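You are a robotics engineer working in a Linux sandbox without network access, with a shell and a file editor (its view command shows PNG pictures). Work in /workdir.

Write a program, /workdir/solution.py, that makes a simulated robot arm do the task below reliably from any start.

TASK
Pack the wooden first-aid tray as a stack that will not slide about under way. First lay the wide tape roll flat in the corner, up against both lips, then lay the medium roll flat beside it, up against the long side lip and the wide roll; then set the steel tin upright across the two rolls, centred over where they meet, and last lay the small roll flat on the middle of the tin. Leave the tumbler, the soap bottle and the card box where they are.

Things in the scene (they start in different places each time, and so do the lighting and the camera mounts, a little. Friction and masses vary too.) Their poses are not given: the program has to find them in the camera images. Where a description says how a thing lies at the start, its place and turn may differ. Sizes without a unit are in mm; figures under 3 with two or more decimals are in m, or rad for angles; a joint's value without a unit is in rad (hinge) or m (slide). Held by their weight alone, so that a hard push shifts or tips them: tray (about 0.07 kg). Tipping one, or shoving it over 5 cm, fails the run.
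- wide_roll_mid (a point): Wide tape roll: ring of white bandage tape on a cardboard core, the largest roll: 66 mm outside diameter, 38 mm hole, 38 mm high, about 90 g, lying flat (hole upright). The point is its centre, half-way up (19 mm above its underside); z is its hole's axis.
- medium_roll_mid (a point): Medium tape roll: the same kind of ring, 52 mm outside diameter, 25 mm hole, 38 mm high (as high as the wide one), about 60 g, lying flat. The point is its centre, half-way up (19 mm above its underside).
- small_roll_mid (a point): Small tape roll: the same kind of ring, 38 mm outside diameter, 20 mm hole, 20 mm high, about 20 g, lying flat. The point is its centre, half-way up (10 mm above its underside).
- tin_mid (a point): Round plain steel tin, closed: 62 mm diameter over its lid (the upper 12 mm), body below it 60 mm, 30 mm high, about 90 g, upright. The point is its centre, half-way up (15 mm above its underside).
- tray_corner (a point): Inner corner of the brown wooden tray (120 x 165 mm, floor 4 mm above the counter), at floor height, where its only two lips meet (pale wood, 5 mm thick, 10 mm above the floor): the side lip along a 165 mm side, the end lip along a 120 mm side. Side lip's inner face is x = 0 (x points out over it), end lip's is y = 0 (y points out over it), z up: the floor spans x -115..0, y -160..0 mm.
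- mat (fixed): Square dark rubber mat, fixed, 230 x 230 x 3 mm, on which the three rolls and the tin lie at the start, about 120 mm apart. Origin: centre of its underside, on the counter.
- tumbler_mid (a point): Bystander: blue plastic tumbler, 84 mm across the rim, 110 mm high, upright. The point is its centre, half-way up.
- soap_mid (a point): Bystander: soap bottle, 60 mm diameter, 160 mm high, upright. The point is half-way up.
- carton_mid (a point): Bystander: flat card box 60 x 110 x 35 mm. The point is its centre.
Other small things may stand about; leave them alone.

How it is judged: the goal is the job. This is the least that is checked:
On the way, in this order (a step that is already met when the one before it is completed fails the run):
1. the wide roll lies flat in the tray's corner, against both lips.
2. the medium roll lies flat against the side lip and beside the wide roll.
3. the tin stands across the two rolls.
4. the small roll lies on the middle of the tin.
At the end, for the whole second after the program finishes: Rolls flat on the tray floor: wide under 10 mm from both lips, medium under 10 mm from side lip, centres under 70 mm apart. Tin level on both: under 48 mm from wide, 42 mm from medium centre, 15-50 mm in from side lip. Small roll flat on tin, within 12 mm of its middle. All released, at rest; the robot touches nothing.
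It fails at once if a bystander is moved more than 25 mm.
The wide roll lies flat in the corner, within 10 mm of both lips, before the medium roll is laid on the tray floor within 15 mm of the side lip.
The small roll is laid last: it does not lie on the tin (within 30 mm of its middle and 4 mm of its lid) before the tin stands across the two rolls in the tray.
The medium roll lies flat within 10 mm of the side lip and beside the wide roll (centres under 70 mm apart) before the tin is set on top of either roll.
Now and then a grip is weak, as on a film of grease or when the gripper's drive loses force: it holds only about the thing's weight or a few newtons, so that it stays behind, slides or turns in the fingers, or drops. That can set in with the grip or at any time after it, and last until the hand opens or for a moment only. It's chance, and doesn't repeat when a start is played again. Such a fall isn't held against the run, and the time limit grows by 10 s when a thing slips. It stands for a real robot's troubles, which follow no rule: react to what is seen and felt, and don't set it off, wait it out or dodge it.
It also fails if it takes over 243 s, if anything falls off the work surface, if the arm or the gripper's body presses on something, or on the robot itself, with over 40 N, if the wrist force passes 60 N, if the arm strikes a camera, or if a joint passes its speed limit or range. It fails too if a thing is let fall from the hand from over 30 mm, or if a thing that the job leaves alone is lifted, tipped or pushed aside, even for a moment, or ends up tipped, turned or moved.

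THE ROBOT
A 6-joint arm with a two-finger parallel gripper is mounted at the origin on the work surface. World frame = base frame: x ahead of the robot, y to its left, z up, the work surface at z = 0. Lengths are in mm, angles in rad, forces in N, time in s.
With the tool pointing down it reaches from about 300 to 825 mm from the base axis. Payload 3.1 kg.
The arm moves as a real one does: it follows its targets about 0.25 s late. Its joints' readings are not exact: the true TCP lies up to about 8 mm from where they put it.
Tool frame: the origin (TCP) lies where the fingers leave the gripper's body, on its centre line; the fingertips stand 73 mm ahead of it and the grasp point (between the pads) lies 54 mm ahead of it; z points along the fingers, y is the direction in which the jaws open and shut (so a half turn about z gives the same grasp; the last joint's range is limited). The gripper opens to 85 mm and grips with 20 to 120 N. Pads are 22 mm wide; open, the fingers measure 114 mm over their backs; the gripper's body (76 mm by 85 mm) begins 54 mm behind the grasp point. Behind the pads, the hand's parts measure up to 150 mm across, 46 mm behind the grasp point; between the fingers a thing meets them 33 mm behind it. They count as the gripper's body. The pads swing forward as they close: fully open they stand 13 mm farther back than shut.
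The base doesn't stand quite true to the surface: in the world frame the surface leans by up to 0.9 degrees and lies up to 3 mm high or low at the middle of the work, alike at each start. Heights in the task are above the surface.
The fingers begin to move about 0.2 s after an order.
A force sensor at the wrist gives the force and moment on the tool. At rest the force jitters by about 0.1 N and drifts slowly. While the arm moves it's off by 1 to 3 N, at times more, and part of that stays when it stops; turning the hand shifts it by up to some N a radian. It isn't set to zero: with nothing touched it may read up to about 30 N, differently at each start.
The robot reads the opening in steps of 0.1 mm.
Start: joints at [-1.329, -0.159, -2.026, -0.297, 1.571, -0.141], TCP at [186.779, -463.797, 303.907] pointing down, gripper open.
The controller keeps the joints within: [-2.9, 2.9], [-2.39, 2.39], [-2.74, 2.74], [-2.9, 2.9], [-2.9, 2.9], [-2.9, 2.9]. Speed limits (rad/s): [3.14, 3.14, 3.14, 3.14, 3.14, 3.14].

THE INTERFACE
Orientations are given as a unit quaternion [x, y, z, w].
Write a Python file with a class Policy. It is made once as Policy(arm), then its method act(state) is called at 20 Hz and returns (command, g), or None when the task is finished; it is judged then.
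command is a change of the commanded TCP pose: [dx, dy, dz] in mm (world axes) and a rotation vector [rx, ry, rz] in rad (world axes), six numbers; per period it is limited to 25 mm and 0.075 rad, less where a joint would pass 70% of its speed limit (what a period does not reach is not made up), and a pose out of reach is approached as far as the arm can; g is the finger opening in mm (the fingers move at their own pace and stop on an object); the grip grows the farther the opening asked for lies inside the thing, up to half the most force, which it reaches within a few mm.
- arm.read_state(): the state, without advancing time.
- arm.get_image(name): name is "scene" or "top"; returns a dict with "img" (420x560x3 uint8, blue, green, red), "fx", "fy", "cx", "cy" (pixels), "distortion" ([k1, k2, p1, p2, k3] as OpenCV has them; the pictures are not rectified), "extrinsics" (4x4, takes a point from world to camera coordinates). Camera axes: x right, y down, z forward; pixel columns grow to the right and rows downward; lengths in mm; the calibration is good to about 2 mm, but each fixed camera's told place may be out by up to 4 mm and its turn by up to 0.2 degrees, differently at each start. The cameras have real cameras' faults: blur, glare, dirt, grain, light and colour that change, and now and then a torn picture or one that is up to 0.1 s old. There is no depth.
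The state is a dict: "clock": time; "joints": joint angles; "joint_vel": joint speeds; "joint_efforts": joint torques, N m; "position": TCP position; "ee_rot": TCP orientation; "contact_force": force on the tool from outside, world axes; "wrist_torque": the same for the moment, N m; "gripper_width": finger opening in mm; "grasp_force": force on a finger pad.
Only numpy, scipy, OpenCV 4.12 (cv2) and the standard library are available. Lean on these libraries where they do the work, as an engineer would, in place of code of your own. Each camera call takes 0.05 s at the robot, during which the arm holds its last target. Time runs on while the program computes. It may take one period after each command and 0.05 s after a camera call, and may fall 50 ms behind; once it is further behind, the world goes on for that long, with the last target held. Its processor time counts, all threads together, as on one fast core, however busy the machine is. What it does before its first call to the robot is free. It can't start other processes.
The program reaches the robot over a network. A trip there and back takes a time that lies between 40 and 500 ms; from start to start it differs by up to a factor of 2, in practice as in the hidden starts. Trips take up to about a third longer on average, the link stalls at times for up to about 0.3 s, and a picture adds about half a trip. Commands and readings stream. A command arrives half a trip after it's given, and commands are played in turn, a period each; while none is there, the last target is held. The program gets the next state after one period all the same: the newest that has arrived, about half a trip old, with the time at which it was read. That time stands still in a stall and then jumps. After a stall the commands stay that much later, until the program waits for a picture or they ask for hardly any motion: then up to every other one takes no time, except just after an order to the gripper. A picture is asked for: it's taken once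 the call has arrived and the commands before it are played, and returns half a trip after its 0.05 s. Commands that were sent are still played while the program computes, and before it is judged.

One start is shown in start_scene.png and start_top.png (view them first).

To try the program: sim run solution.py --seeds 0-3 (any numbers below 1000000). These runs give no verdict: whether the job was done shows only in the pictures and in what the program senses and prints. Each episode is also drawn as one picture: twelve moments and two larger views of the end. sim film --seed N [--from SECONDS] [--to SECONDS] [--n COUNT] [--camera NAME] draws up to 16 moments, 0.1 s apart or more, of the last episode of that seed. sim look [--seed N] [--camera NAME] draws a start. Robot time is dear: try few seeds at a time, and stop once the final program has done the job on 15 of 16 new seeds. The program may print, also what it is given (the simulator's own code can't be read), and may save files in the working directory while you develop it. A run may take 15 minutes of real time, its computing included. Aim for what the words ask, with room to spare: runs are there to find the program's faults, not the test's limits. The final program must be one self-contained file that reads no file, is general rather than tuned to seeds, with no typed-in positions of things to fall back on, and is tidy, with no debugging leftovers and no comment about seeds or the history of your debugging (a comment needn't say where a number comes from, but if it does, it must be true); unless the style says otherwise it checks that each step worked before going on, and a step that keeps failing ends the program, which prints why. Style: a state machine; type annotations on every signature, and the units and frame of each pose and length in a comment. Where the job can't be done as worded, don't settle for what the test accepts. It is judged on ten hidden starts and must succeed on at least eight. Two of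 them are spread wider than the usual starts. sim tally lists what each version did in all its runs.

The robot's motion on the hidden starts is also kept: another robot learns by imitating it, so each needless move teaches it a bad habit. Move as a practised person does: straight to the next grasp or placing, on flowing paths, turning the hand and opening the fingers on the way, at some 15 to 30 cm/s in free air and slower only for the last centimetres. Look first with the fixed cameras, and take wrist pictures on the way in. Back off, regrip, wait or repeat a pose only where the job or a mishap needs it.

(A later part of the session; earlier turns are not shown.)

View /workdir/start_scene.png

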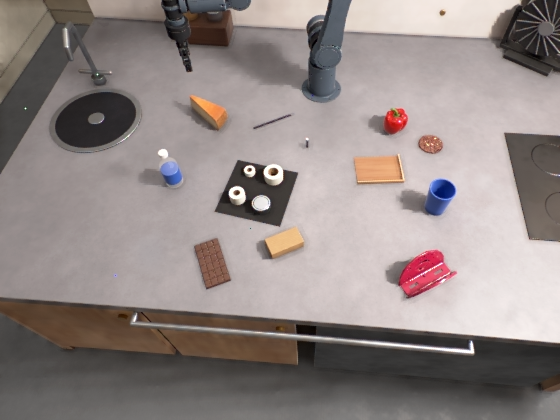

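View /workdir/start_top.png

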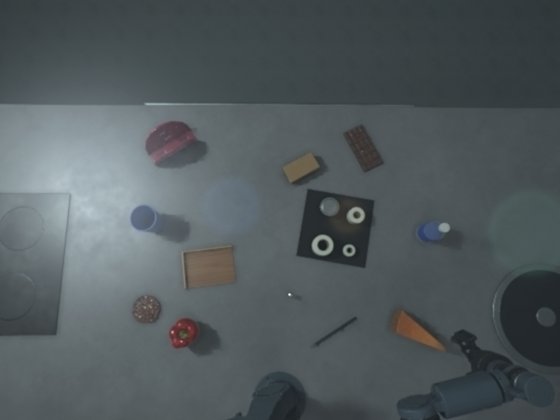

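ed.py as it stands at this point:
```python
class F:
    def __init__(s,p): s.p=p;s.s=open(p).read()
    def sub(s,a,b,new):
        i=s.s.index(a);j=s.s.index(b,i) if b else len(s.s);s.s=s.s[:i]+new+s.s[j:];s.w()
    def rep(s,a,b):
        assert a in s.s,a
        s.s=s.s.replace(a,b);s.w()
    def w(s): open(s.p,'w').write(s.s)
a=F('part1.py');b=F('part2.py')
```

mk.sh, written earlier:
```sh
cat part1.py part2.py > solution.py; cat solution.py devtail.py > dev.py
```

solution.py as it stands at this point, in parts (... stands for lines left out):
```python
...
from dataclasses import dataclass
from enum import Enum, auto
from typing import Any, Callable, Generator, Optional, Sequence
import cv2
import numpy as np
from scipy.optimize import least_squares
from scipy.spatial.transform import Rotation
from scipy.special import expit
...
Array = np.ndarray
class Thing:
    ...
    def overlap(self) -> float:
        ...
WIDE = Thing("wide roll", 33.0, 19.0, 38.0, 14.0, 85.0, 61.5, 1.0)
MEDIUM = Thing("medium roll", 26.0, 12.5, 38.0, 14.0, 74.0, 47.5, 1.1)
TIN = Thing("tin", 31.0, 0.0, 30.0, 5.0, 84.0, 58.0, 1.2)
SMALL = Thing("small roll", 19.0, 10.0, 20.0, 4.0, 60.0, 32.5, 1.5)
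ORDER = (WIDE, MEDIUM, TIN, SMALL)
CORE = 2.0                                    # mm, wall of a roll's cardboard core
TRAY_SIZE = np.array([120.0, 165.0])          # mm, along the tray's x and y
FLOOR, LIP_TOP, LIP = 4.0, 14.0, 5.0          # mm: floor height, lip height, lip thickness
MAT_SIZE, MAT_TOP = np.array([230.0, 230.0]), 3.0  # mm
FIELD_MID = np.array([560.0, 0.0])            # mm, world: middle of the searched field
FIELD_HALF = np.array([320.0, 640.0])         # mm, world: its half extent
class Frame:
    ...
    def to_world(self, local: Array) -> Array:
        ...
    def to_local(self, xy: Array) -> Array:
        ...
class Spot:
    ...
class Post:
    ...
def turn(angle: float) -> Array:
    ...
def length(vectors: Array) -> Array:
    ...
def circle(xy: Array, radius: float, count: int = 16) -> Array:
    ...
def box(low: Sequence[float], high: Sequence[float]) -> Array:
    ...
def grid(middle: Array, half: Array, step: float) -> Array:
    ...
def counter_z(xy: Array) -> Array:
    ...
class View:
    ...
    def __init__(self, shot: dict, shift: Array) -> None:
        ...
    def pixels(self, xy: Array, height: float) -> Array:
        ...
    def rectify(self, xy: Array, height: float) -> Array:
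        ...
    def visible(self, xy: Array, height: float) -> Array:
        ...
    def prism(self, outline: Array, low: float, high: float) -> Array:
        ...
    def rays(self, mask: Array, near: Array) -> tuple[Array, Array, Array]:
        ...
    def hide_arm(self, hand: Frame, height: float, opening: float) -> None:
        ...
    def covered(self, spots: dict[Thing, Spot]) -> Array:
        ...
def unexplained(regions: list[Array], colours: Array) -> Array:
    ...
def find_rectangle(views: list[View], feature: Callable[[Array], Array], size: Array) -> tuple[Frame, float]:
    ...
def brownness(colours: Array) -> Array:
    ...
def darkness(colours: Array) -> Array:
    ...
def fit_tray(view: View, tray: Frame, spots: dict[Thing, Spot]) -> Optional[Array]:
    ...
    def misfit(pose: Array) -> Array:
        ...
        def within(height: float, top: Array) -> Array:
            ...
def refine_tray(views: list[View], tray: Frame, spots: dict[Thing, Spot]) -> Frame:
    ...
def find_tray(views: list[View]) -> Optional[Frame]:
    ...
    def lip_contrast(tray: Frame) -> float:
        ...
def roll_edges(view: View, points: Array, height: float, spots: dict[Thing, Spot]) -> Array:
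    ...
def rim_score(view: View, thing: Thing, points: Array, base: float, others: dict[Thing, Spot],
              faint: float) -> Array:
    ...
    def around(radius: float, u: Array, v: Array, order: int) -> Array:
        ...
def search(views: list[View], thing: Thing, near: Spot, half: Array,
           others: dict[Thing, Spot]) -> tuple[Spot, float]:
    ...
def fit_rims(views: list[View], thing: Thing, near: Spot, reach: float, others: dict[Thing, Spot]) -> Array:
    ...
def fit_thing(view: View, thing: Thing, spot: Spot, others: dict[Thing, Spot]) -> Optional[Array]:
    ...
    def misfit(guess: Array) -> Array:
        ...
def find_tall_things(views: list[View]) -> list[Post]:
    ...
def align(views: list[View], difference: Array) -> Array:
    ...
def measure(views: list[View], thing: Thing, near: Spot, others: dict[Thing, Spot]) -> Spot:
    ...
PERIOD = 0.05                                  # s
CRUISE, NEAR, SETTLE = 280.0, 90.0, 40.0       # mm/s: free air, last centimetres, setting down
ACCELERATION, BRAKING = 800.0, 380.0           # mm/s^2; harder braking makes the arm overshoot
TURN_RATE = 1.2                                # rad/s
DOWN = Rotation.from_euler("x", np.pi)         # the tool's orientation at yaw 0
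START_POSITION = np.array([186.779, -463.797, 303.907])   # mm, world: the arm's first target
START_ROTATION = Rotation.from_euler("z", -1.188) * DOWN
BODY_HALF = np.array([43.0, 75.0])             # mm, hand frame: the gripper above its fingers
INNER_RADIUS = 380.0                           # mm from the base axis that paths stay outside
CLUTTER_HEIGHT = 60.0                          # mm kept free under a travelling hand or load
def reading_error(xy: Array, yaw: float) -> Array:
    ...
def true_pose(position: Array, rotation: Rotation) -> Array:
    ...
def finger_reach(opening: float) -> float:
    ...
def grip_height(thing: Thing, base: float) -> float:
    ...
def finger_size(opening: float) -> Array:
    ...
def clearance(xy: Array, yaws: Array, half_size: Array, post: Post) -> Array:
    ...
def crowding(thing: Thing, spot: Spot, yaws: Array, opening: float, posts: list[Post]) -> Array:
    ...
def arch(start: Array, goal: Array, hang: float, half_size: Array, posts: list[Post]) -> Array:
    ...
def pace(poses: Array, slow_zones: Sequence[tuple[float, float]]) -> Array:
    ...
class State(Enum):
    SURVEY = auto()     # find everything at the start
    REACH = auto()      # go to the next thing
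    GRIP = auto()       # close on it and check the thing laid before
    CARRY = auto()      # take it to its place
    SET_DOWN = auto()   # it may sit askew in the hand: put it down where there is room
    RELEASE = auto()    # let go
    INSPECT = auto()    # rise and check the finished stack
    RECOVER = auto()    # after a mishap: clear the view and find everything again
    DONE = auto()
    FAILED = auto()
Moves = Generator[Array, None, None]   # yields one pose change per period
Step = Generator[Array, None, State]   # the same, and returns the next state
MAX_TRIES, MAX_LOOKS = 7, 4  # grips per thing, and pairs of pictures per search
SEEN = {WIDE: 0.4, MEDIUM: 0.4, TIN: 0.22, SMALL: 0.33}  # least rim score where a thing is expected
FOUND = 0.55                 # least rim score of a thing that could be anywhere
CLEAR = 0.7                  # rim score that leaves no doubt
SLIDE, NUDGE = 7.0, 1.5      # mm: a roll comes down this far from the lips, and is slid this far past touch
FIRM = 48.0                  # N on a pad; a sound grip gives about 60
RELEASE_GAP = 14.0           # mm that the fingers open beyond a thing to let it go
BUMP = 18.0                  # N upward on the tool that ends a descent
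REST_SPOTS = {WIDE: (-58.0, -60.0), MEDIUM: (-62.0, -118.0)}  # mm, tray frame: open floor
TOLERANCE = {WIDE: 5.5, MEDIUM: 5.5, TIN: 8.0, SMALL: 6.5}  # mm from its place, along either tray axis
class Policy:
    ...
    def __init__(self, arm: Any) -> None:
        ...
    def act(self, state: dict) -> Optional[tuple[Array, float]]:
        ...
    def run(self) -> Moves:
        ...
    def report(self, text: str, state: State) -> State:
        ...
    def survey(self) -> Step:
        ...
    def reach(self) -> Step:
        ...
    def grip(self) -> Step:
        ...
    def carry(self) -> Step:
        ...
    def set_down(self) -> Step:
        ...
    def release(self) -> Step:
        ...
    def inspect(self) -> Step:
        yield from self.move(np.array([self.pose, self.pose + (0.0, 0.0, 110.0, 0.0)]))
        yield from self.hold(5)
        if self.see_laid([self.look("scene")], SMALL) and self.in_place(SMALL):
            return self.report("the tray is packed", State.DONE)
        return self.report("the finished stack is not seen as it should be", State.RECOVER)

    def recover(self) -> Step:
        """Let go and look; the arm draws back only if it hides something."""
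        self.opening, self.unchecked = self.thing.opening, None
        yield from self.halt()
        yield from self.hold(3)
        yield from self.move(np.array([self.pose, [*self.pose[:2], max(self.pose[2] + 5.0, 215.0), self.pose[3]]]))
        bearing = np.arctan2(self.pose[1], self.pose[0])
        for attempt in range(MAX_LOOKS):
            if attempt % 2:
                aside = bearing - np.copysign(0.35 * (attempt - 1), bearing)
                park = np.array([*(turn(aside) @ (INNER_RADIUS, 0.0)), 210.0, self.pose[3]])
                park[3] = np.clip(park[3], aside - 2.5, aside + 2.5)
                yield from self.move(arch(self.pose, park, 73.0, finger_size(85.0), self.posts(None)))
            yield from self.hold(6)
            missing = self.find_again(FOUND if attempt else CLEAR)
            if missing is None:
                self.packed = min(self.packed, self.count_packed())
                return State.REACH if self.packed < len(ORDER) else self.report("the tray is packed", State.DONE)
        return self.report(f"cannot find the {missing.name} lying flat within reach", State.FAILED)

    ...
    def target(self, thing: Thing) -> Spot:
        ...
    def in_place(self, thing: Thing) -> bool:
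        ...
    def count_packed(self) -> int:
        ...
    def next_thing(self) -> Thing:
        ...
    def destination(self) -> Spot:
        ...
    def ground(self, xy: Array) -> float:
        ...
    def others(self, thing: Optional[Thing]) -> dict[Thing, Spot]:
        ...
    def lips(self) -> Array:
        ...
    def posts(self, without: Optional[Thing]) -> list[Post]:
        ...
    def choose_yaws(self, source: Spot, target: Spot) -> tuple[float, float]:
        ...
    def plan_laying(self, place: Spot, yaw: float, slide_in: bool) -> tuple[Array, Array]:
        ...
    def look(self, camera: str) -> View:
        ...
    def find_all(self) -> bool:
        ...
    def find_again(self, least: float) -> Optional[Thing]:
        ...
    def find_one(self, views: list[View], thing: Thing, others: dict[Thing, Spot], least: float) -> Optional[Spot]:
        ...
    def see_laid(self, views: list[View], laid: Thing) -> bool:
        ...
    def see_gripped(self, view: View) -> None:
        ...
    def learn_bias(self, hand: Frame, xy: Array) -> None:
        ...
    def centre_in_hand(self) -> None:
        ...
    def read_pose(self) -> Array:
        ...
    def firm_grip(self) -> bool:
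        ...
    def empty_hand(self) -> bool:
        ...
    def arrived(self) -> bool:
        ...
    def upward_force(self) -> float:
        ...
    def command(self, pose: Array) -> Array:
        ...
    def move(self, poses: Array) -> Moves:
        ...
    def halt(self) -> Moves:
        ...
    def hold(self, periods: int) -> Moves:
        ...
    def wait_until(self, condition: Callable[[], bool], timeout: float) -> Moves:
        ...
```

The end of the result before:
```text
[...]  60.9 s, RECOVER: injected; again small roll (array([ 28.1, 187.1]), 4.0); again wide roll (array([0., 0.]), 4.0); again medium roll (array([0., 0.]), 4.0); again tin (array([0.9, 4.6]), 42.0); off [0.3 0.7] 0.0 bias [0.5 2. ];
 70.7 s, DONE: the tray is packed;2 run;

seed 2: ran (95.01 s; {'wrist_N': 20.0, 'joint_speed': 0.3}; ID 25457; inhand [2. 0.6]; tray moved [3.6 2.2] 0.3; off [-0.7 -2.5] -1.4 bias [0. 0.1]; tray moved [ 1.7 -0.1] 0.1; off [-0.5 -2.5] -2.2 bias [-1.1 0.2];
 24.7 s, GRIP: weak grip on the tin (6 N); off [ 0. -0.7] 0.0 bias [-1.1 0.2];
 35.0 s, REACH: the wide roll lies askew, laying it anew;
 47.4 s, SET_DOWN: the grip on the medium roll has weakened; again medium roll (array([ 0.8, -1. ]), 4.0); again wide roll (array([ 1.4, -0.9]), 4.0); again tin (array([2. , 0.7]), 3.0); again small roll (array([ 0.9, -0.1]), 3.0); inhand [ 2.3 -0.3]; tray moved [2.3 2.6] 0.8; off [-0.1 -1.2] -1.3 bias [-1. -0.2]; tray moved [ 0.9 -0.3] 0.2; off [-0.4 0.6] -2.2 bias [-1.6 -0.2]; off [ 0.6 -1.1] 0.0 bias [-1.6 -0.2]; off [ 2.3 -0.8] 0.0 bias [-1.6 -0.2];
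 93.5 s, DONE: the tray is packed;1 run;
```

```bash
cd /workdir; sed -i "/^ *print('/d; /^ *old = self.tray/d" part2.py; python3 - <<'E'
from ed import *
b.rep('self.report("the tray is packed", State.DONE)','self.finish()')
b.rep("    # States\n",'''    def finish(self) -> State:
        errors = [f"{thing.name} {length(self.spots[thing].xy - self.target(thing).xy):.1f}" for thing in ORDER]
        return self.report("the tray is packed; mm from their places: " + ", ".join(errors), State.DONE)

    # States
''')
E
sh mk.sh; sed -n '/^def align/,$p' solution.py; awk 'length>120' solution.py; wc -l solution.py
```

```text
def align(views: list[View], difference: Array) -> Array:
    """Move two views to meet halfway, given first minus second's xy (mm, world); returns that half."""
    views[0].eye[:2] -= difference / 2
    views[1].eye[:2] += difference / 2
    return difference / 2


def measure(views: list[View], thing: Thing, near: Spot, others: dict[Thing, Spot]) -> Spot:
    """The thing's exact spot, from the views that show it well; two of them also give its base."""
    if near.base > LIP_TOP:
        return Spot(fit_rims(views, thing, near, 6.0, others), near.base)
    scores = [search([view], thing, near, np.full(2, 6.0), {})[1] for view in views]
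    fits = [(view, fit_thing(view, thing, near, others))
            for view, score in zip(views, scores) if score > max(scores) - 0.25]
    fits = [(view, xy) for view, xy in fits if xy is not None and length(xy - near.xy) < 9.0]
    if len(fits) < 2:
        return Spot(fits[0][1], near.base) if fits else near
    first, second = [(view.eye[:2] - xy) / (view.eye[2] - near.base) for view, xy in fits]
    rise = (fits[1][1] - fits[0][1]) @ (first - second) / length(first - second) ** 2
    return Spot((fits[0][1] + fits[1][1]) / 2, near.base + rise)


# -------------------------------------------------------------------------------- motion

PERIOD = 0.05                                  # s
CRUISE, NEAR, SETTLE = 280.0, 90.0, 40.0       # mm/s: free air, last centimetres, setting down
ACCELERATION, BRAKING = 800.0, 380.0           # mm/s^2; harder braking makes the arm overshoot
TURN_RATE = 1.2                                # rad/s
DOWN = Rotation.from_euler("x", np.pi)         # the tool's orientation at yaw 0
START_POSITION = np.array([186.779, -463.797, 303.907])   # mm, world: the arm's first target
START_ROTATION = Rotation.from_euler("z", -1.188) * DOWN
BODY_HALF = np.array([43.0, 75.0])             # mm, hand frame: the gripper above its fingers
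INNER_RADIUS = 380.0                           # mm from the base axis that paths stay outside
CLUTTER_HEIGHT = 60.0                          # mm kept free under a travelling hand or load


def reading_error(xy: Array, yaw: float) -> Array:
    """Workcell calibration: true minus read position (mm, world) of the hand above xy at a yaw (rad)."""
    return np.append(turn(-0.009) @ xy - xy + (1.8, -1.0) + turn(yaw) @ (0.0, 1.1), 1.65)


def true_pose(position: Array, rotation: Rotation) -> Array:
    """The hand's [x, y, height, yaw] (mm, rad, world) for a TCP pose as the arm reads it."""
    heading = rotation.apply([1.0, 0.0, 0.0])
    yaw = np.arctan2(heading[1], heading[0])
    position = position + reading_error(position[:2], yaw)
    return np.array([*position[:2], position[2] - counter_z(position[:2]), yaw])


def finger_reach(opening: float) -> float:
    """How far (mm) the fingertips stand ahead of the TCP at an opening (mm)."""
    return 16.3 + np.sqrt(57.0 ** 2 - (opening / 2 - 5.9) ** 2)


def grip_height(thing: Thing, base: float) -> float:
    """Height (mm) of the TCP while it holds the thing with its underside at `base` (mm)."""
    return base + thing.tip_height + finger_reach(2 * thing.radius)


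def finger_size(opening: float) -> Array:
    """Half size (mm, hand frame) of a rectangle around both fingers at an opening (mm)."""
    return np.array([14.0, opening / 2 + 22.0])


def clearance(xy: Array, yaws: Array, half_size: Array, post: Post) -> Array:
    """Distance (mm) from a post to a rectangle (half size in mm) around the hand, for each
    of the hand's places xy (mm, world) and yaws (rad)."""
    local = ((post.xy - xy) @ (1.0, 1.0j)) * np.exp(-1j * yaws)
    beyond = np.abs(np.column_stack([local.real, local.imag])) - half_size
    return length(np.maximum(beyond, 0.0)) - post.radius


def crowding(thing: Thing, spot: Spot, yaws: Array, opening: float, posts: list[Post]) -> Array:
    """A cost per yaw (rad) for coming close to posts or to the last joint's limit, with the
    hand around the thing at an opening (mm)."""
    cost = 1e3 * (np.abs(np.arctan2(spot.xy[1], spot.xy[0]) - yaws) > 2.55)
    tips = spot.base + thing.tip_height
    for post in posts:
        if post.top > tips - 2.0:
            half = BODY_HALF if post.top > tips + 42.0 else finger_size(opening)
            cost += (np.maximum(25.0 - clearance(spot.xy, yaws, half, post), 0.0) / 10.0) ** 2
    return cost


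def arch(start: Array, goal: Array, hang: float, half_size: Array, posts: list[Post]) -> Array:
    """Poses [x, y, height, yaw] (mm, rad, world) up from `start`, across and down to `goal`.

    The lowest part of hand and load hangs `hang` mm below the TCP and has the given half
    size (mm, hand frame). Posts in the way are passed over.
    """
    distance = length(goal[:2] - start[:2])
    share = 0.5 - 0.5 * np.cos(np.linspace(0.0, np.pi, 120))
    poses = start + np.outer(share, goal - start)
    poses[:, 3] = start[3] + (goal[3] - start[3]) * (share + share ** 2 * (3 - 2 * share)) / 2
    radius = length(poses[:, :2])
    bulge = max(min(INNER_RADIUS, radius[0], radius[-1]) - radius.min(), 0.0)
    poses[:, :2] *= (1 + bulge * np.sin(np.pi * share) / radius)[:, None]
    bend = min(80.0, distance / 2) + 1e-6
    leave, enter, travel = 0.0, goal[2] + 8.0, hang + min(CLUTTER_HEIGHT, distance)
    for post in posts:
        half = BODY_HALF if post.top > 100.0 else half_size
        close = distance * share[clearance(poses[:, :2], poses[:, 3], half, post) < 15.0]
        if len(close):
            over = post.top + hang + 12.0
            travel = max(travel, over + 8.0)
            leave = max(leave, over) if close[0] < bend else leave
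            enter = max(enter, over + 10.0) if close[-1] > distance - bend else enter
    travel = max(travel, enter + bend / 5)
    if start[2] > travel:  # high enough already: glide down
        leave = travel
        poses[:, 2] = travel + (start[2] - travel) * (1 - share)
    else:
        leave = max(leave, start[2] + 8.0)
        poses[:, 2] = travel = max(travel, leave + bend / 5)
    for low, covered in ((leave, share * distance), (enter, (1 - share) * distance)):
        poses[:, 2] -= (travel - low) * (1 - np.sqrt(1 - np.maximum(1 - covered / bend, 0.0) ** 2))
    return np.vstack([start, poses, goal])


def pace(poses: Array, slow_zones: Sequence[tuple[float, float]]) -> Array:
    """One pose per period along a line of poses [x, y, height, yaw] (mm, rad), from rest to
    rest. A slow zone is a distance before the end (mm) and the speed within it (mm/s)."""
    weights = np.array([1.0, 1.0, 1.0, 100.0])  # a radian counts as 100 mm of path
    knots = np.append(0.0, np.cumsum(length(np.diff(poses * weights, axis=0)) + 1e-6))
    along, step = np.linspace(0.0, knots[-1], int(knots[-1]) + 3, retstep=True)
    path = np.column_stack([np.interp(along, knots, column) for column in poses.T])
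    heading = cv2.blur(np.gradient(path, step, axis=0), (1, 9))
    curvature = length(np.gradient(heading[:, :3], step, axis=0)) + 1e-6
    speed = np.minimum(np.sqrt(1.5 * ACCELERATION / curvature), TURN_RATE / (np.abs(heading[:, 3]) + 1e-6))
    for reach, limit in [(np.inf, CRUISE), *slow_zones]:
        speed = np.where(along[-1] - along <= reach, np.minimum(speed, limit), speed)
    speed[[0, -1]] = 0.0
    gain, loss = 2 * ACCELERATION * along, 2 * BRAKING * along
    squared = np.minimum.accumulate(speed ** 2 - gain) + gain
    speed = np.sqrt(np.abs(np.minimum.accumulate((squared + loss)[::-1])[::-1] - loss))
    times = np.append(0.0, np.cumsum(2 * step / (speed[1:] + speed[:-1])))
    ticks = np.linspace(0.0, times[-1], int(times[-1] / PERIOD) + 2)[1:]
    return np.column_stack([np.interp(ticks, times, column) for column in path.T])


# ------------------------------------------------------------------------- state machine

class State(Enum):
    SURVEY = auto()     # find everything at the start
    REACH = auto()      # go to the next thing
    GRIP = auto()       # close on it and check the thing laid before
    CARRY = auto()      # take it to its place
    SET_DOWN = auto()   # it may sit askew in the hand: put it down where there is room
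    RELEASE = auto()    # let go
    INSPECT = auto()    # rise and check the finished stack
    RECOVER = auto()    # after a mishap: clear the view and find everything again
    DONE = auto()
    FAILED = auto()


Moves = Generator[Array, None, None]   # yields one pose change per period
Step = Generator[Array, None, State]   # the same, and returns the next state

MAX_TRIES, MAX_LOOKS = 7, 4  # grips per thing, and pairs of pictures per search
SEEN = {WIDE: 0.4, MEDIUM: 0.4, TIN: 0.22, SMALL: 0.33}  # least rim score where a thing is expected
FOUND = 0.55                 # least rim score of a thing that could be anywhere
CLEAR = 0.7                  # rim score that leaves no doubt
SLIDE, NUDGE = 7.0, 1.5      # mm: a roll comes down this far from the lips, and is slid this far past touch
FIRM = 48.0                  # N on a pad; a sound grip gives about 60
RELEASE_GAP = 14.0           # mm that the fingers open beyond a thing to let it go
BUMP = 18.0                  # N upward on the tool that ends a descent
REST_SPOTS = {WIDE: (-58.0, -60.0), MEDIUM: (-62.0, -118.0)}  # mm, tray frame: open floor
TOLERANCE = {WIDE: 5.5, MEDIUM: 5.5, TIN: 8.0, SMALL: 6.5}  # mm from its place, along either tray axis


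class Policy:
    """Runs the states; each is a generator that is advanced once per control period."""

    def __init__(self, arm: Any) -> None:
        self.arm = arm
        self.state: dict = {}
        self.position = START_POSITION           # commanded TCP as the arm reads it (mm, world)
        self.rotation = START_ROTATION           # commanded orientation (world)
        self.pose = true_pose(self.position, self.rotation)  # [x, y, height, yaw] (mm, rad, world)
        self.opening = 85.0                      # commanded finger opening (mm)
        self.parallax = np.zeros(2)              # half of top minus scene camera's xy (mm, world)
        self.bias = np.zeros(2)                  # cameras' xy minus the arm's xy (mm, world)
        self.bias_variance = 9.0 * np.eye(2)     # mm^2
        self.tray = self.mat = Frame(np.zeros(2), 0.0)
        self.tall: list[Post] = []
        self.spots: dict[Thing, Spot] = {}       # where each thing lies now
        self.homes: dict[Thing, Spot] = {}       # where each lay at the start
        self.packed = 0                          # how many things of ORDER are laid
        self.unchecked: Optional[Thing] = None   # laid, but not yet seen in place
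        self.laid_from = Frame(np.zeros(2), 0.0)  # the hand as it let that thing go
        self.leaning: set[Thing] = set()         # rolls that may be resting on a lip
        self.tries = dict.fromkeys(ORDER, 0)
        self.thing = WIDE                        # the thing being moved
        self.place_yaw = 0.0                     # the hand's yaw for laying it (rad, world)
        self.in_hand = np.zeros(2)               # its axis (mm, hand frame)
        self.machine = self.run()

    def act(self, state: dict) -> Optional[tuple[Array, float]]:
        self.state = state
        command = next(self.machine, None)
        return None if command is None else (command, self.opening)

    def run(self) -> Moves:
        steps = {State.SURVEY: self.survey, State.REACH: self.reach, State.GRIP: self.grip,
                 State.CARRY: self.carry, State.SET_DOWN: self.set_down, State.RELEASE: self.release,
                 State.INSPECT: self.inspect, State.RECOVER: self.recover}
        state = State.SURVEY
        while state in steps:
            state = yield from steps[state]()

    def report(self, text: str, state: State) -> State:
        print(f"{self.state['clock']:.1f} s, {state.name}: {text}")
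        return state

    def finish(self) -> State:
        errors = [f"{thing.name} {length(self.spots[thing].xy - self.target(thing).xy):.1f}" for thing in ORDER]
        return self.report("the tray is packed; mm from their places: " + ", ".join(errors), State.DONE)

    # States

    def survey(self) -> Step:
        for _ in range(MAX_LOOKS):
            if self.find_all():
                return State.REACH
            yield from self.hold(1)
        return self.report("cannot find the tray and the four things on the mat", State.FAILED)

    def reach(self) -> Step:
        thing = self.thing = self.next_thing()
        self.tries[thing] += 1
        if self.tries[thing] > MAX_TRIES:
            return self.report(f"the {thing.name} is not in place after {MAX_TRIES} tries", State.FAILED)
        spot, start, calm = self.spots[thing], self.pose, self.upward_force()
        yaw, self.place_yaw = self.choose_yaws(spot, self.destination())
        goal = np.array([*(spot.xy - self.bias), grip_height(thing, spot.base), yaw])
        narrow, wide = sorted((self.opening, thing.opening))
        route = arch(start, goal, finger_reach(narrow), finger_size(wide), self.posts(None))
        for pose in pace(route, [(55.0, NEAR), (6.0, SETTLE)]):
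            if self.upward_force() > calm + BUMP + 10.0:
                return self.report(f"the hand met something on its way to the {thing.name}", State.RECOVER)
            if length(pose[:2] - start[:2]) >= min(20.0, length(pose[:2] - goal[:2])):
                self.opening = thing.opening
            yield self.command(pose)
        return State.GRIP

    def grip(self) -> Step:
        """The pictures are taken while the fingers close, when the arm stands still anyway."""
        thing, laid = self.thing, self.unchecked
        in_sight = thing is WIDE and abs(np.sin(self.pose[3])) < 0.65
        yield from self.hold(3)
        self.opening, self.unchecked = thing.closing, None
        yield from self.hold(1)
        if laid:
            if not self.see_laid([self.look("top"), self.look("scene")], laid):
                return self.report(f"the {laid.name} is not seen where it was laid", State.RECOVER)
            if self.count_packed() < self.packed:
                self.centre_in_hand()
                self.packed, self.opening = self.count_packed(), thing.opening
                yield from self.hold(3)
                return self.report(f"the {ORDER[self.packed].name} lies askew, laying it anew", State.REACH)
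        elif in_sight:
            yield from self.wait_until(lambda: self.state["gripper_width"] < thing.opening - 3.0, 2.0)
            yield from self.hold(2)
            self.see_gripped(self.look("scene"))
        yield from self.wait_until(self.firm_grip, 0.5 if laid or in_sight else 1.6)
        if not self.firm_grip() and not self.empty_hand():
            self.report(f"weak grip on the {thing.name} ({self.state['grasp_force']:.0f} N)", State.GRIP)
            self.opening = thing.opening
            yield from self.wait_until(lambda: self.state["gripper_width"] > 2 * thing.radius + 3.0, 2.0)
            self.opening = thing.closing
            yield from self.wait_until(self.firm_grip, 2.0)
< truncated lines 272-349 >
...elf.see_laid([self.look("scene")], SMALL) and self.in_place(SMALL):
            return self.finish()
        return self.report("the finished stack is not seen as it should be", State.RECOVER)

    def recover(self) -> Step:
        """Let go and look; the arm draws back only if it hides something."""
        self.opening, self.unchecked = self.thing.opening, None
        yield from self.halt()
        yield from self.hold(3)
        yield from self.move(np.array([self.pose, [*self.pose[:2], max(self.pose[2] + 5.0, 215.0), self.pose[3]]]))
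        bearing = np.arctan2(self.pose[1], self.pose[0])
        for attempt in range(MAX_LOOKS):
            if attempt % 2:
                aside = bearing - np.copysign(0.35 * (attempt - 1), bearing)
                park = np.array([*(turn(aside) @ (INNER_RADIUS, 0.0)), 210.0, self.pose[3]])
                park[3] = np.clip(park[3], aside - 2.5, aside + 2.5)
                yield from self.move(arch(self.pose, park, 73.0, finger_size(85.0), self.posts(None)))
            yield from self.hold(6)
            missing = self.find_again(FOUND if attempt else CLEAR)
            if missing is None:
                self.packed = min(self.packed, self.count_packed())
                return State.REACH if self.packed < len(ORDER) else self.finish()
        return self.report(f"cannot find the {missing.name} lying flat within reach", State.FAILED)

    # Planning

    def target(self, thing: Thing) -> Spot:
        """Where the thing belongs, given the tray and the things under or beside it."""
        wide, medium = self.spots[WIDE].xy, self.spots[MEDIUM].xy
        apart = WIDE.radius + MEDIUM.radius
        if thing is WIDE:
            return Spot(self.tray.to_world(np.full(2, -WIDE.radius)), FLOOR)
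        if thing is MEDIUM:
            x, y = self.tray.to_local(wide)
            along = np.sqrt(max(apart ** 2 - (x + MEDIUM.radius) ** 2, 0.0))
            return Spot(self.tray.to_world(np.array([-MEDIUM.radius, y - along])), FLOOR)
        if thing is TIN:
            return Spot(wide + (medium - wide) * WIDE.radius / apart, FLOOR + WIDE.height)
        return Spot(self.spots[TIN].xy, FLOOR + WIDE.height + TIN.height)

    def in_place(self, thing: Thing) -> bool:
        spot, target = self.spots[thing], self.target(thing)
        error = (spot.xy - target.xy) @ turn(self.tray.yaw)
        level = abs(spot.base - target.base) < 2.0 and thing not in self.leaning
        return level and np.abs(error).max() < TOLERANCE[thing]

    def count_packed(self) -> int:
        """How many things, from the first on, lie where they belong."""
        return next((index for index, thing in enumerate(ORDER) if not self.in_place(thing)), len(ORDER))

    def next_thing(self) -> Thing:
        """The next thing in order, unless after a mishap a later one is in its way."""
        due = ORDER[self.packed]
        for thing in ORDER[:self.packed:-1]:
            spot, touching = self.spots[thing], thing.radius + due.radius
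            over_it = spot.base > LIP_TOP and length(spot.xy - self.spots[due].xy) < touching + 15.0
            if over_it or length(spot.xy - self.target(due).xy) < touching + SLIDE:
                return thing
        return due

    def destination(self) -> Spot:
        """Where the thing being moved goes: its place in the stack, or back to the mat."""
        return self.target(self.thing) if self.thing is ORDER[self.packed] else self.homes[self.thing]

    def ground(self, xy: Array) -> float:
        """Height (mm) of the tray floor, mat or counter at xy (mm, world)."""
        if np.all(np.abs(self.tray.to_local(xy) + TRAY_SIZE / 2 - LIP) < TRAY_SIZE / 2):
            return FLOOR
        return MAT_TOP if np.all(np.abs(self.mat.to_local(xy)) < MAT_SIZE / 2) else 0.0

    def others(self, thing: Optional[Thing]) -> dict[Thing, Spot]:
        return {other: spot for other, spot in self.spots.items() if other is not thing}

    def lips(self) -> Array:
        """Points (mm, world) along the middle of the two lips."""
        corner = np.full(2, LIP / 2)
        return self.tray.to_world(np.vstack([np.linspace(corner, corner - reach, 13)
                                             for reach in np.diag(TRAY_SIZE - LIP)]))

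    def posts(self, without: Optional[Thing]) -> list[Post]:
        return (self.tall + [Post(xy, LIP / 2, LIP_TOP) for xy in self.lips()]
                + [Post(spot.xy, thing.radius, spot.base + thing.height)
                   for thing, spot in self.others(without).items()])

    def choose_yaws(self, source: Spot, target: Spot) -> tuple[float, float]:
        """Yaws (rad, world) for gripping and laying: fingers clear, with the least turning."""
        thing, posts = self.thing, self.posts(self.thing)
        yaws = np.radians(np.arange(-180.0, 180.0, 4.0))
        pick = crowding(thing, source, yaws, thing.opening, posts)
        pick += 0.4 * np.abs(yaws - self.pose[3])
        if thing is WIDE:  # with the jaws sideways the scene camera sees the roll in the hand
            pick += np.sin(yaws) ** 2
        place = crowding(thing, target, yaws, 2 * thing.radius + RELEASE_GAP, posts)
        cost = pick[:, None] + place + 0.6 * np.abs(yaws[:, None] - yaws)
        first, second = np.unravel_index(np.argmin(cost), cost.shape)
        return yaws[first], yaws[second]

    def plan_laying(self, place: Spot, yaw: float, slide_in: bool) -> tuple[Array, Array]:
        """Poses [x, y, height, yaw] (mm, rad, world) for the held thing: the way to a gate over
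        the place, where the fingers would still clear it had it dropped, and the landing."""
        thing, gate = self.thing, self.thing.overlap + 3.0
        hand = place.xy - self.bias - turn(yaw) @ self.in_hand
        goal = np.array([*hand, grip_height(thing, place.base) + 0.3, yaw])
        if slide_in:  # stages: mm toward the tray's corner, mm above the place
            stages = [(-SLIDE, gate), (-SLIDE, 8.0), (-0.7 * SLIDE, 4.5), (NUDGE, 2.5), (NUDGE, 0.0)]
        else:
            stages = [(0.0, gate), (0.0, 0.0)]
        to_corner = turn(self.tray.yaw) @ np.ones(2)
        landing = goal + np.array([[*(slide * to_corner), rise, 0.0] for slide, rise in stages])
        load = np.maximum(finger_size(2 * thing.radius), thing.radius)
        return arch(self.pose, landing[0], grip_height(thing, 0.0), load, self.posts(thing)), landing

    # Seeing and feeling

    def look(self, camera: str) -> View:
        view = View(self.arm.get_image(camera), self.parallax * (-1 if camera == "top" else 1))
        self.state = self.arm.read_state()
        pose = self.read_pose()
        view.hide_arm(Frame(pose[:2] + self.bias, pose[3]), pose[2], self.state["gripper_width"])
        return view

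    def find_all(self) -> bool:
        """Find mat, things, tray and tall bystanders, and bring the two cameras into line."""
        views = [self.look("top"), self.look("scene")]
        mats = [find_rectangle([view], darkness, MAT_SIZE)[0] for view in views]
        self.mat = Frame((mats[0].xy + mats[1].xy) / 2, mats[0].yaw)
        parallax = align(views, mats[0].xy - mats[1].xy)
        rough: dict[Thing, Spot] = {}
        for thing in (WIDE, MEDIUM, SMALL, TIN):
            rough[thing], score = search(views, thing, Spot(self.mat.xy, MAT_TOP), 0.65 * MAT_SIZE, rough)
            if score < FOUND:
                return False
        pairs = [[fit_thing(view, thing, spot, {}) for view in views] for thing, spot in rough.items()]
        if any(xy is None for pair in pairs for xy in pair):
            return False
        parallax += align(views, np.median([top - scene for top, scene in pairs], axis=0))
        if length(parallax) > 11.0:  # beyond the cameras' stated errors: a torn picture
            return False
        self.spots = {thing: Spot(measure(views, thing, spot, {}).xy, MAT_TOP) for thing, spot in rough.items()}
        tray = find_tray(views)
        if tray is None:
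            return False
        self.tray = refine_tray(views, tray, self.spots)
        self.tall, self.parallax, self.homes = find_tall_things(views), parallax, dict(self.spots)
        return True

    def find_again(self, least: float) -> Optional[Thing]:
        """Measure the tray and all things anew, taking one for moved from a rim score of `least`.
        Returns a thing that was not found, if any."""
        views = [self.look("top"), self.look("scene")]
        spots, unseen = dict(self.spots), []
        for thing in sorted(ORDER, key=lambda thing: thing is not self.thing):
            others = {other: spot for other, spot in spots.items() if other is not thing}
            spot = self.find_one(views, thing, others, least)
            if spot:
                spots[thing] = spot
            elif thing is self.thing:
                return thing
            else:
                unseen.append(thing)
        moved = [thing for thing in ORDER if length(spots[thing].xy - self.spots[thing].xy) > 8.0]
        if unseen and moved:  # what fell may have knocked what the arm hides
            return unseen[0]
        self.spots = spots
        for _ in range(2):
            self.tray = refine_tray(views, self.tray, spots)
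        self.leaning |= {thing for thing in moved if thing in REST_SPOTS
                         and length(self.lips() - spots[thing].xy).min() < thing.radius + 9.0}
        return None

    def find_one(self, views: list[View], thing: Thing, others: dict[Thing, Spot], least: float) -> Optional[Spot]:
        """Look for a thing where it last lay, then all over the field and on top of the others."""
        last = self.spots[thing]
        if any(at.base > last.base + LIP_TOP and length(at.xy - last.xy) < thing.radius + other.radius
               for other, at in others.items()):
            return last  # it still carries another
        spot, score = search(views, thing, last, np.full(2, 15.0), others)
        if score < CLEAR:
            options = [search(views, thing, Spot(FIELD_MID, MAT_TOP), FIELD_HALF - 60.0, others)]
            options += [search(views, thing, Spot(at.xy, at.base + under.height), np.full(2, 30.0), others)
                        for under, at in others.items()]
            elsewhere, best = max(options, key=lambda option: option[1])
            if best > max(least, score + 0.1):
                spot = elsewhere
            elif score < (SEEN[thing] if last.base > LIP_TOP else FOUND):
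                return None
        xy = measure(views, thing, spot, others).xy
        return Spot(xy, spot.base if spot.base > LIP_TOP else self.ground(xy))

    def see_laid(self, views: list[View], laid: Thing) -> bool:
        """Measure a thing that was just laid, and what it may have nudged; False if it is not there."""
        for thing in (WIDE, MEDIUM) if laid is MEDIUM else (laid,):
            expected, others = self.spots[thing], self.others(thing)
            spot, score = search(views, thing, expected, np.full(2, 15.0), others)
            print(thing.name, round(score, 2))
            if score < SEEN[thing]:
                return False
            spot = measure(views, thing, spot, others)
            if thing is TIN and length(spot.xy - expected.xy) < 10.0:  # here sight is no surer than the arm
                spot = Spot((spot.xy + expected.xy) / 2, spot.base)
            if thing is laid and spot.base > expected.base + 3.5:
                self.leaning.add(thing)
            self.spots[thing] = Spot(spot.xy, expected.base)
        if laid in (WIDE, MEDIUM):
            self.tray = refine_tray(views, self.tray, self.spots)
            self.learn_bias(self.laid_from, self.spots[laid].xy)
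        return True

    def see_gripped(self, view: View) -> None:
        """Measure where the jaws have pushed the roll; it cannot have moved across the pads."""
        pose, spot = self.read_pose(), self.spots[self.thing]
        xy = fit_rims([view], self.thing, spot, 12.0, {})
        if abs((xy - spot.xy) @ turn(pose[3])[:, 0]) < 4.0:
            self.learn_bias(Frame(pose[:2], pose[3]), xy)

    def learn_bias(self, hand: Frame, xy: Array) -> None:
        """Kalman step: along the jaws, a thing seen at xy (mm, world) was centred in this hand."""
        jaws = turn(hand.yaw)[:, 1]
        surprise = (xy - hand.xy - self.bias) @ jaws
        variance = jaws @ self.bias_variance @ jaws + 1.0
        if surprise ** 2 < 9.0 * variance:
            gain = self.bias_variance @ jaws / variance
            self.bias = self.bias + gain * surprise
            self.bias_variance += 0.5 * np.eye(2) - variance * np.outer(gain, gain)

    def centre_in_hand(self) -> None:
        """The jaws centre the thing along their line; its offset across the pads remains."""
        pose, spot = self.read_pose(), self.spots[self.thing]
        hand = Frame(pose[:2] + self.bias, pose[3])
        self.in_hand = hand.to_local(spot.xy) * (1.0, 0.0)
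        self.spots[self.thing] = Spot(hand.to_world(self.in_hand), spot.base)

    def read_pose(self) -> Array:
        """The hand's [x, y, height, yaw] (mm, rad, world) by the newest reading."""
        return true_pose(self.state["position"], Rotation.from_quat(self.state["ee_rot"]))

    def firm_grip(self) -> bool:
        return self.state["grasp_force"] > FIRM and self.state["gripper_width"] < 2 * self.thing.radius + 4.0

    def empty_hand(self) -> bool:
        return self.state["grasp_force"] < 1.0 and self.state["gripper_width"] < self.thing.closing + 1.0

    def arrived(self) -> bool:
        return length(self.state["position"] - self.position) < 3.0 and np.abs(self.state["joint_vel"]).max() < 0.05

    def upward_force(self) -> float:
        return self.state["contact_force"][2]

    # Moving

    def command(self, pose: Array) -> Array:
        """The pose change that takes the hand to [x, y, height, yaw] (mm, rad, world)."""
        position = np.append(pose[:2], pose[2] + counter_z(pose[:2])) - reading_error(pose[:2], pose[3])
        rotation = Rotation.from_euler("z", pose[3]) * DOWN
        change = np.append(position - self.position, (rotation * self.rotation.inv()).as_rotvec())
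        self.pose, self.position, self.rotation = pose, position, rotation
        return change

    def move(self, poses: Array) -> Moves:
        for pose in pace(poses, []):
            yield self.command(pose)

    def halt(self) -> Moves:
        """Take back whatever descent the arm has been told but has not made yet."""
        ahead = min(self.state["position"][2] - self.position[2], 40.0)
        for _ in range(2 if ahead > 3.0 else 0):
            yield self.command(self.pose + (0.0, 0.0, ahead / 2, 0.0))

    def hold(self, periods: int) -> Moves:
        for _ in range(periods):
            yield np.zeros(6)

    def wait_until(self, condition: Callable[[], bool], timeout: float) -> Moves:
        for _ in range(round(timeout / PERIOD)):
            if condition():
                return
            yield np.zeros(6)
1040 solution.py
```

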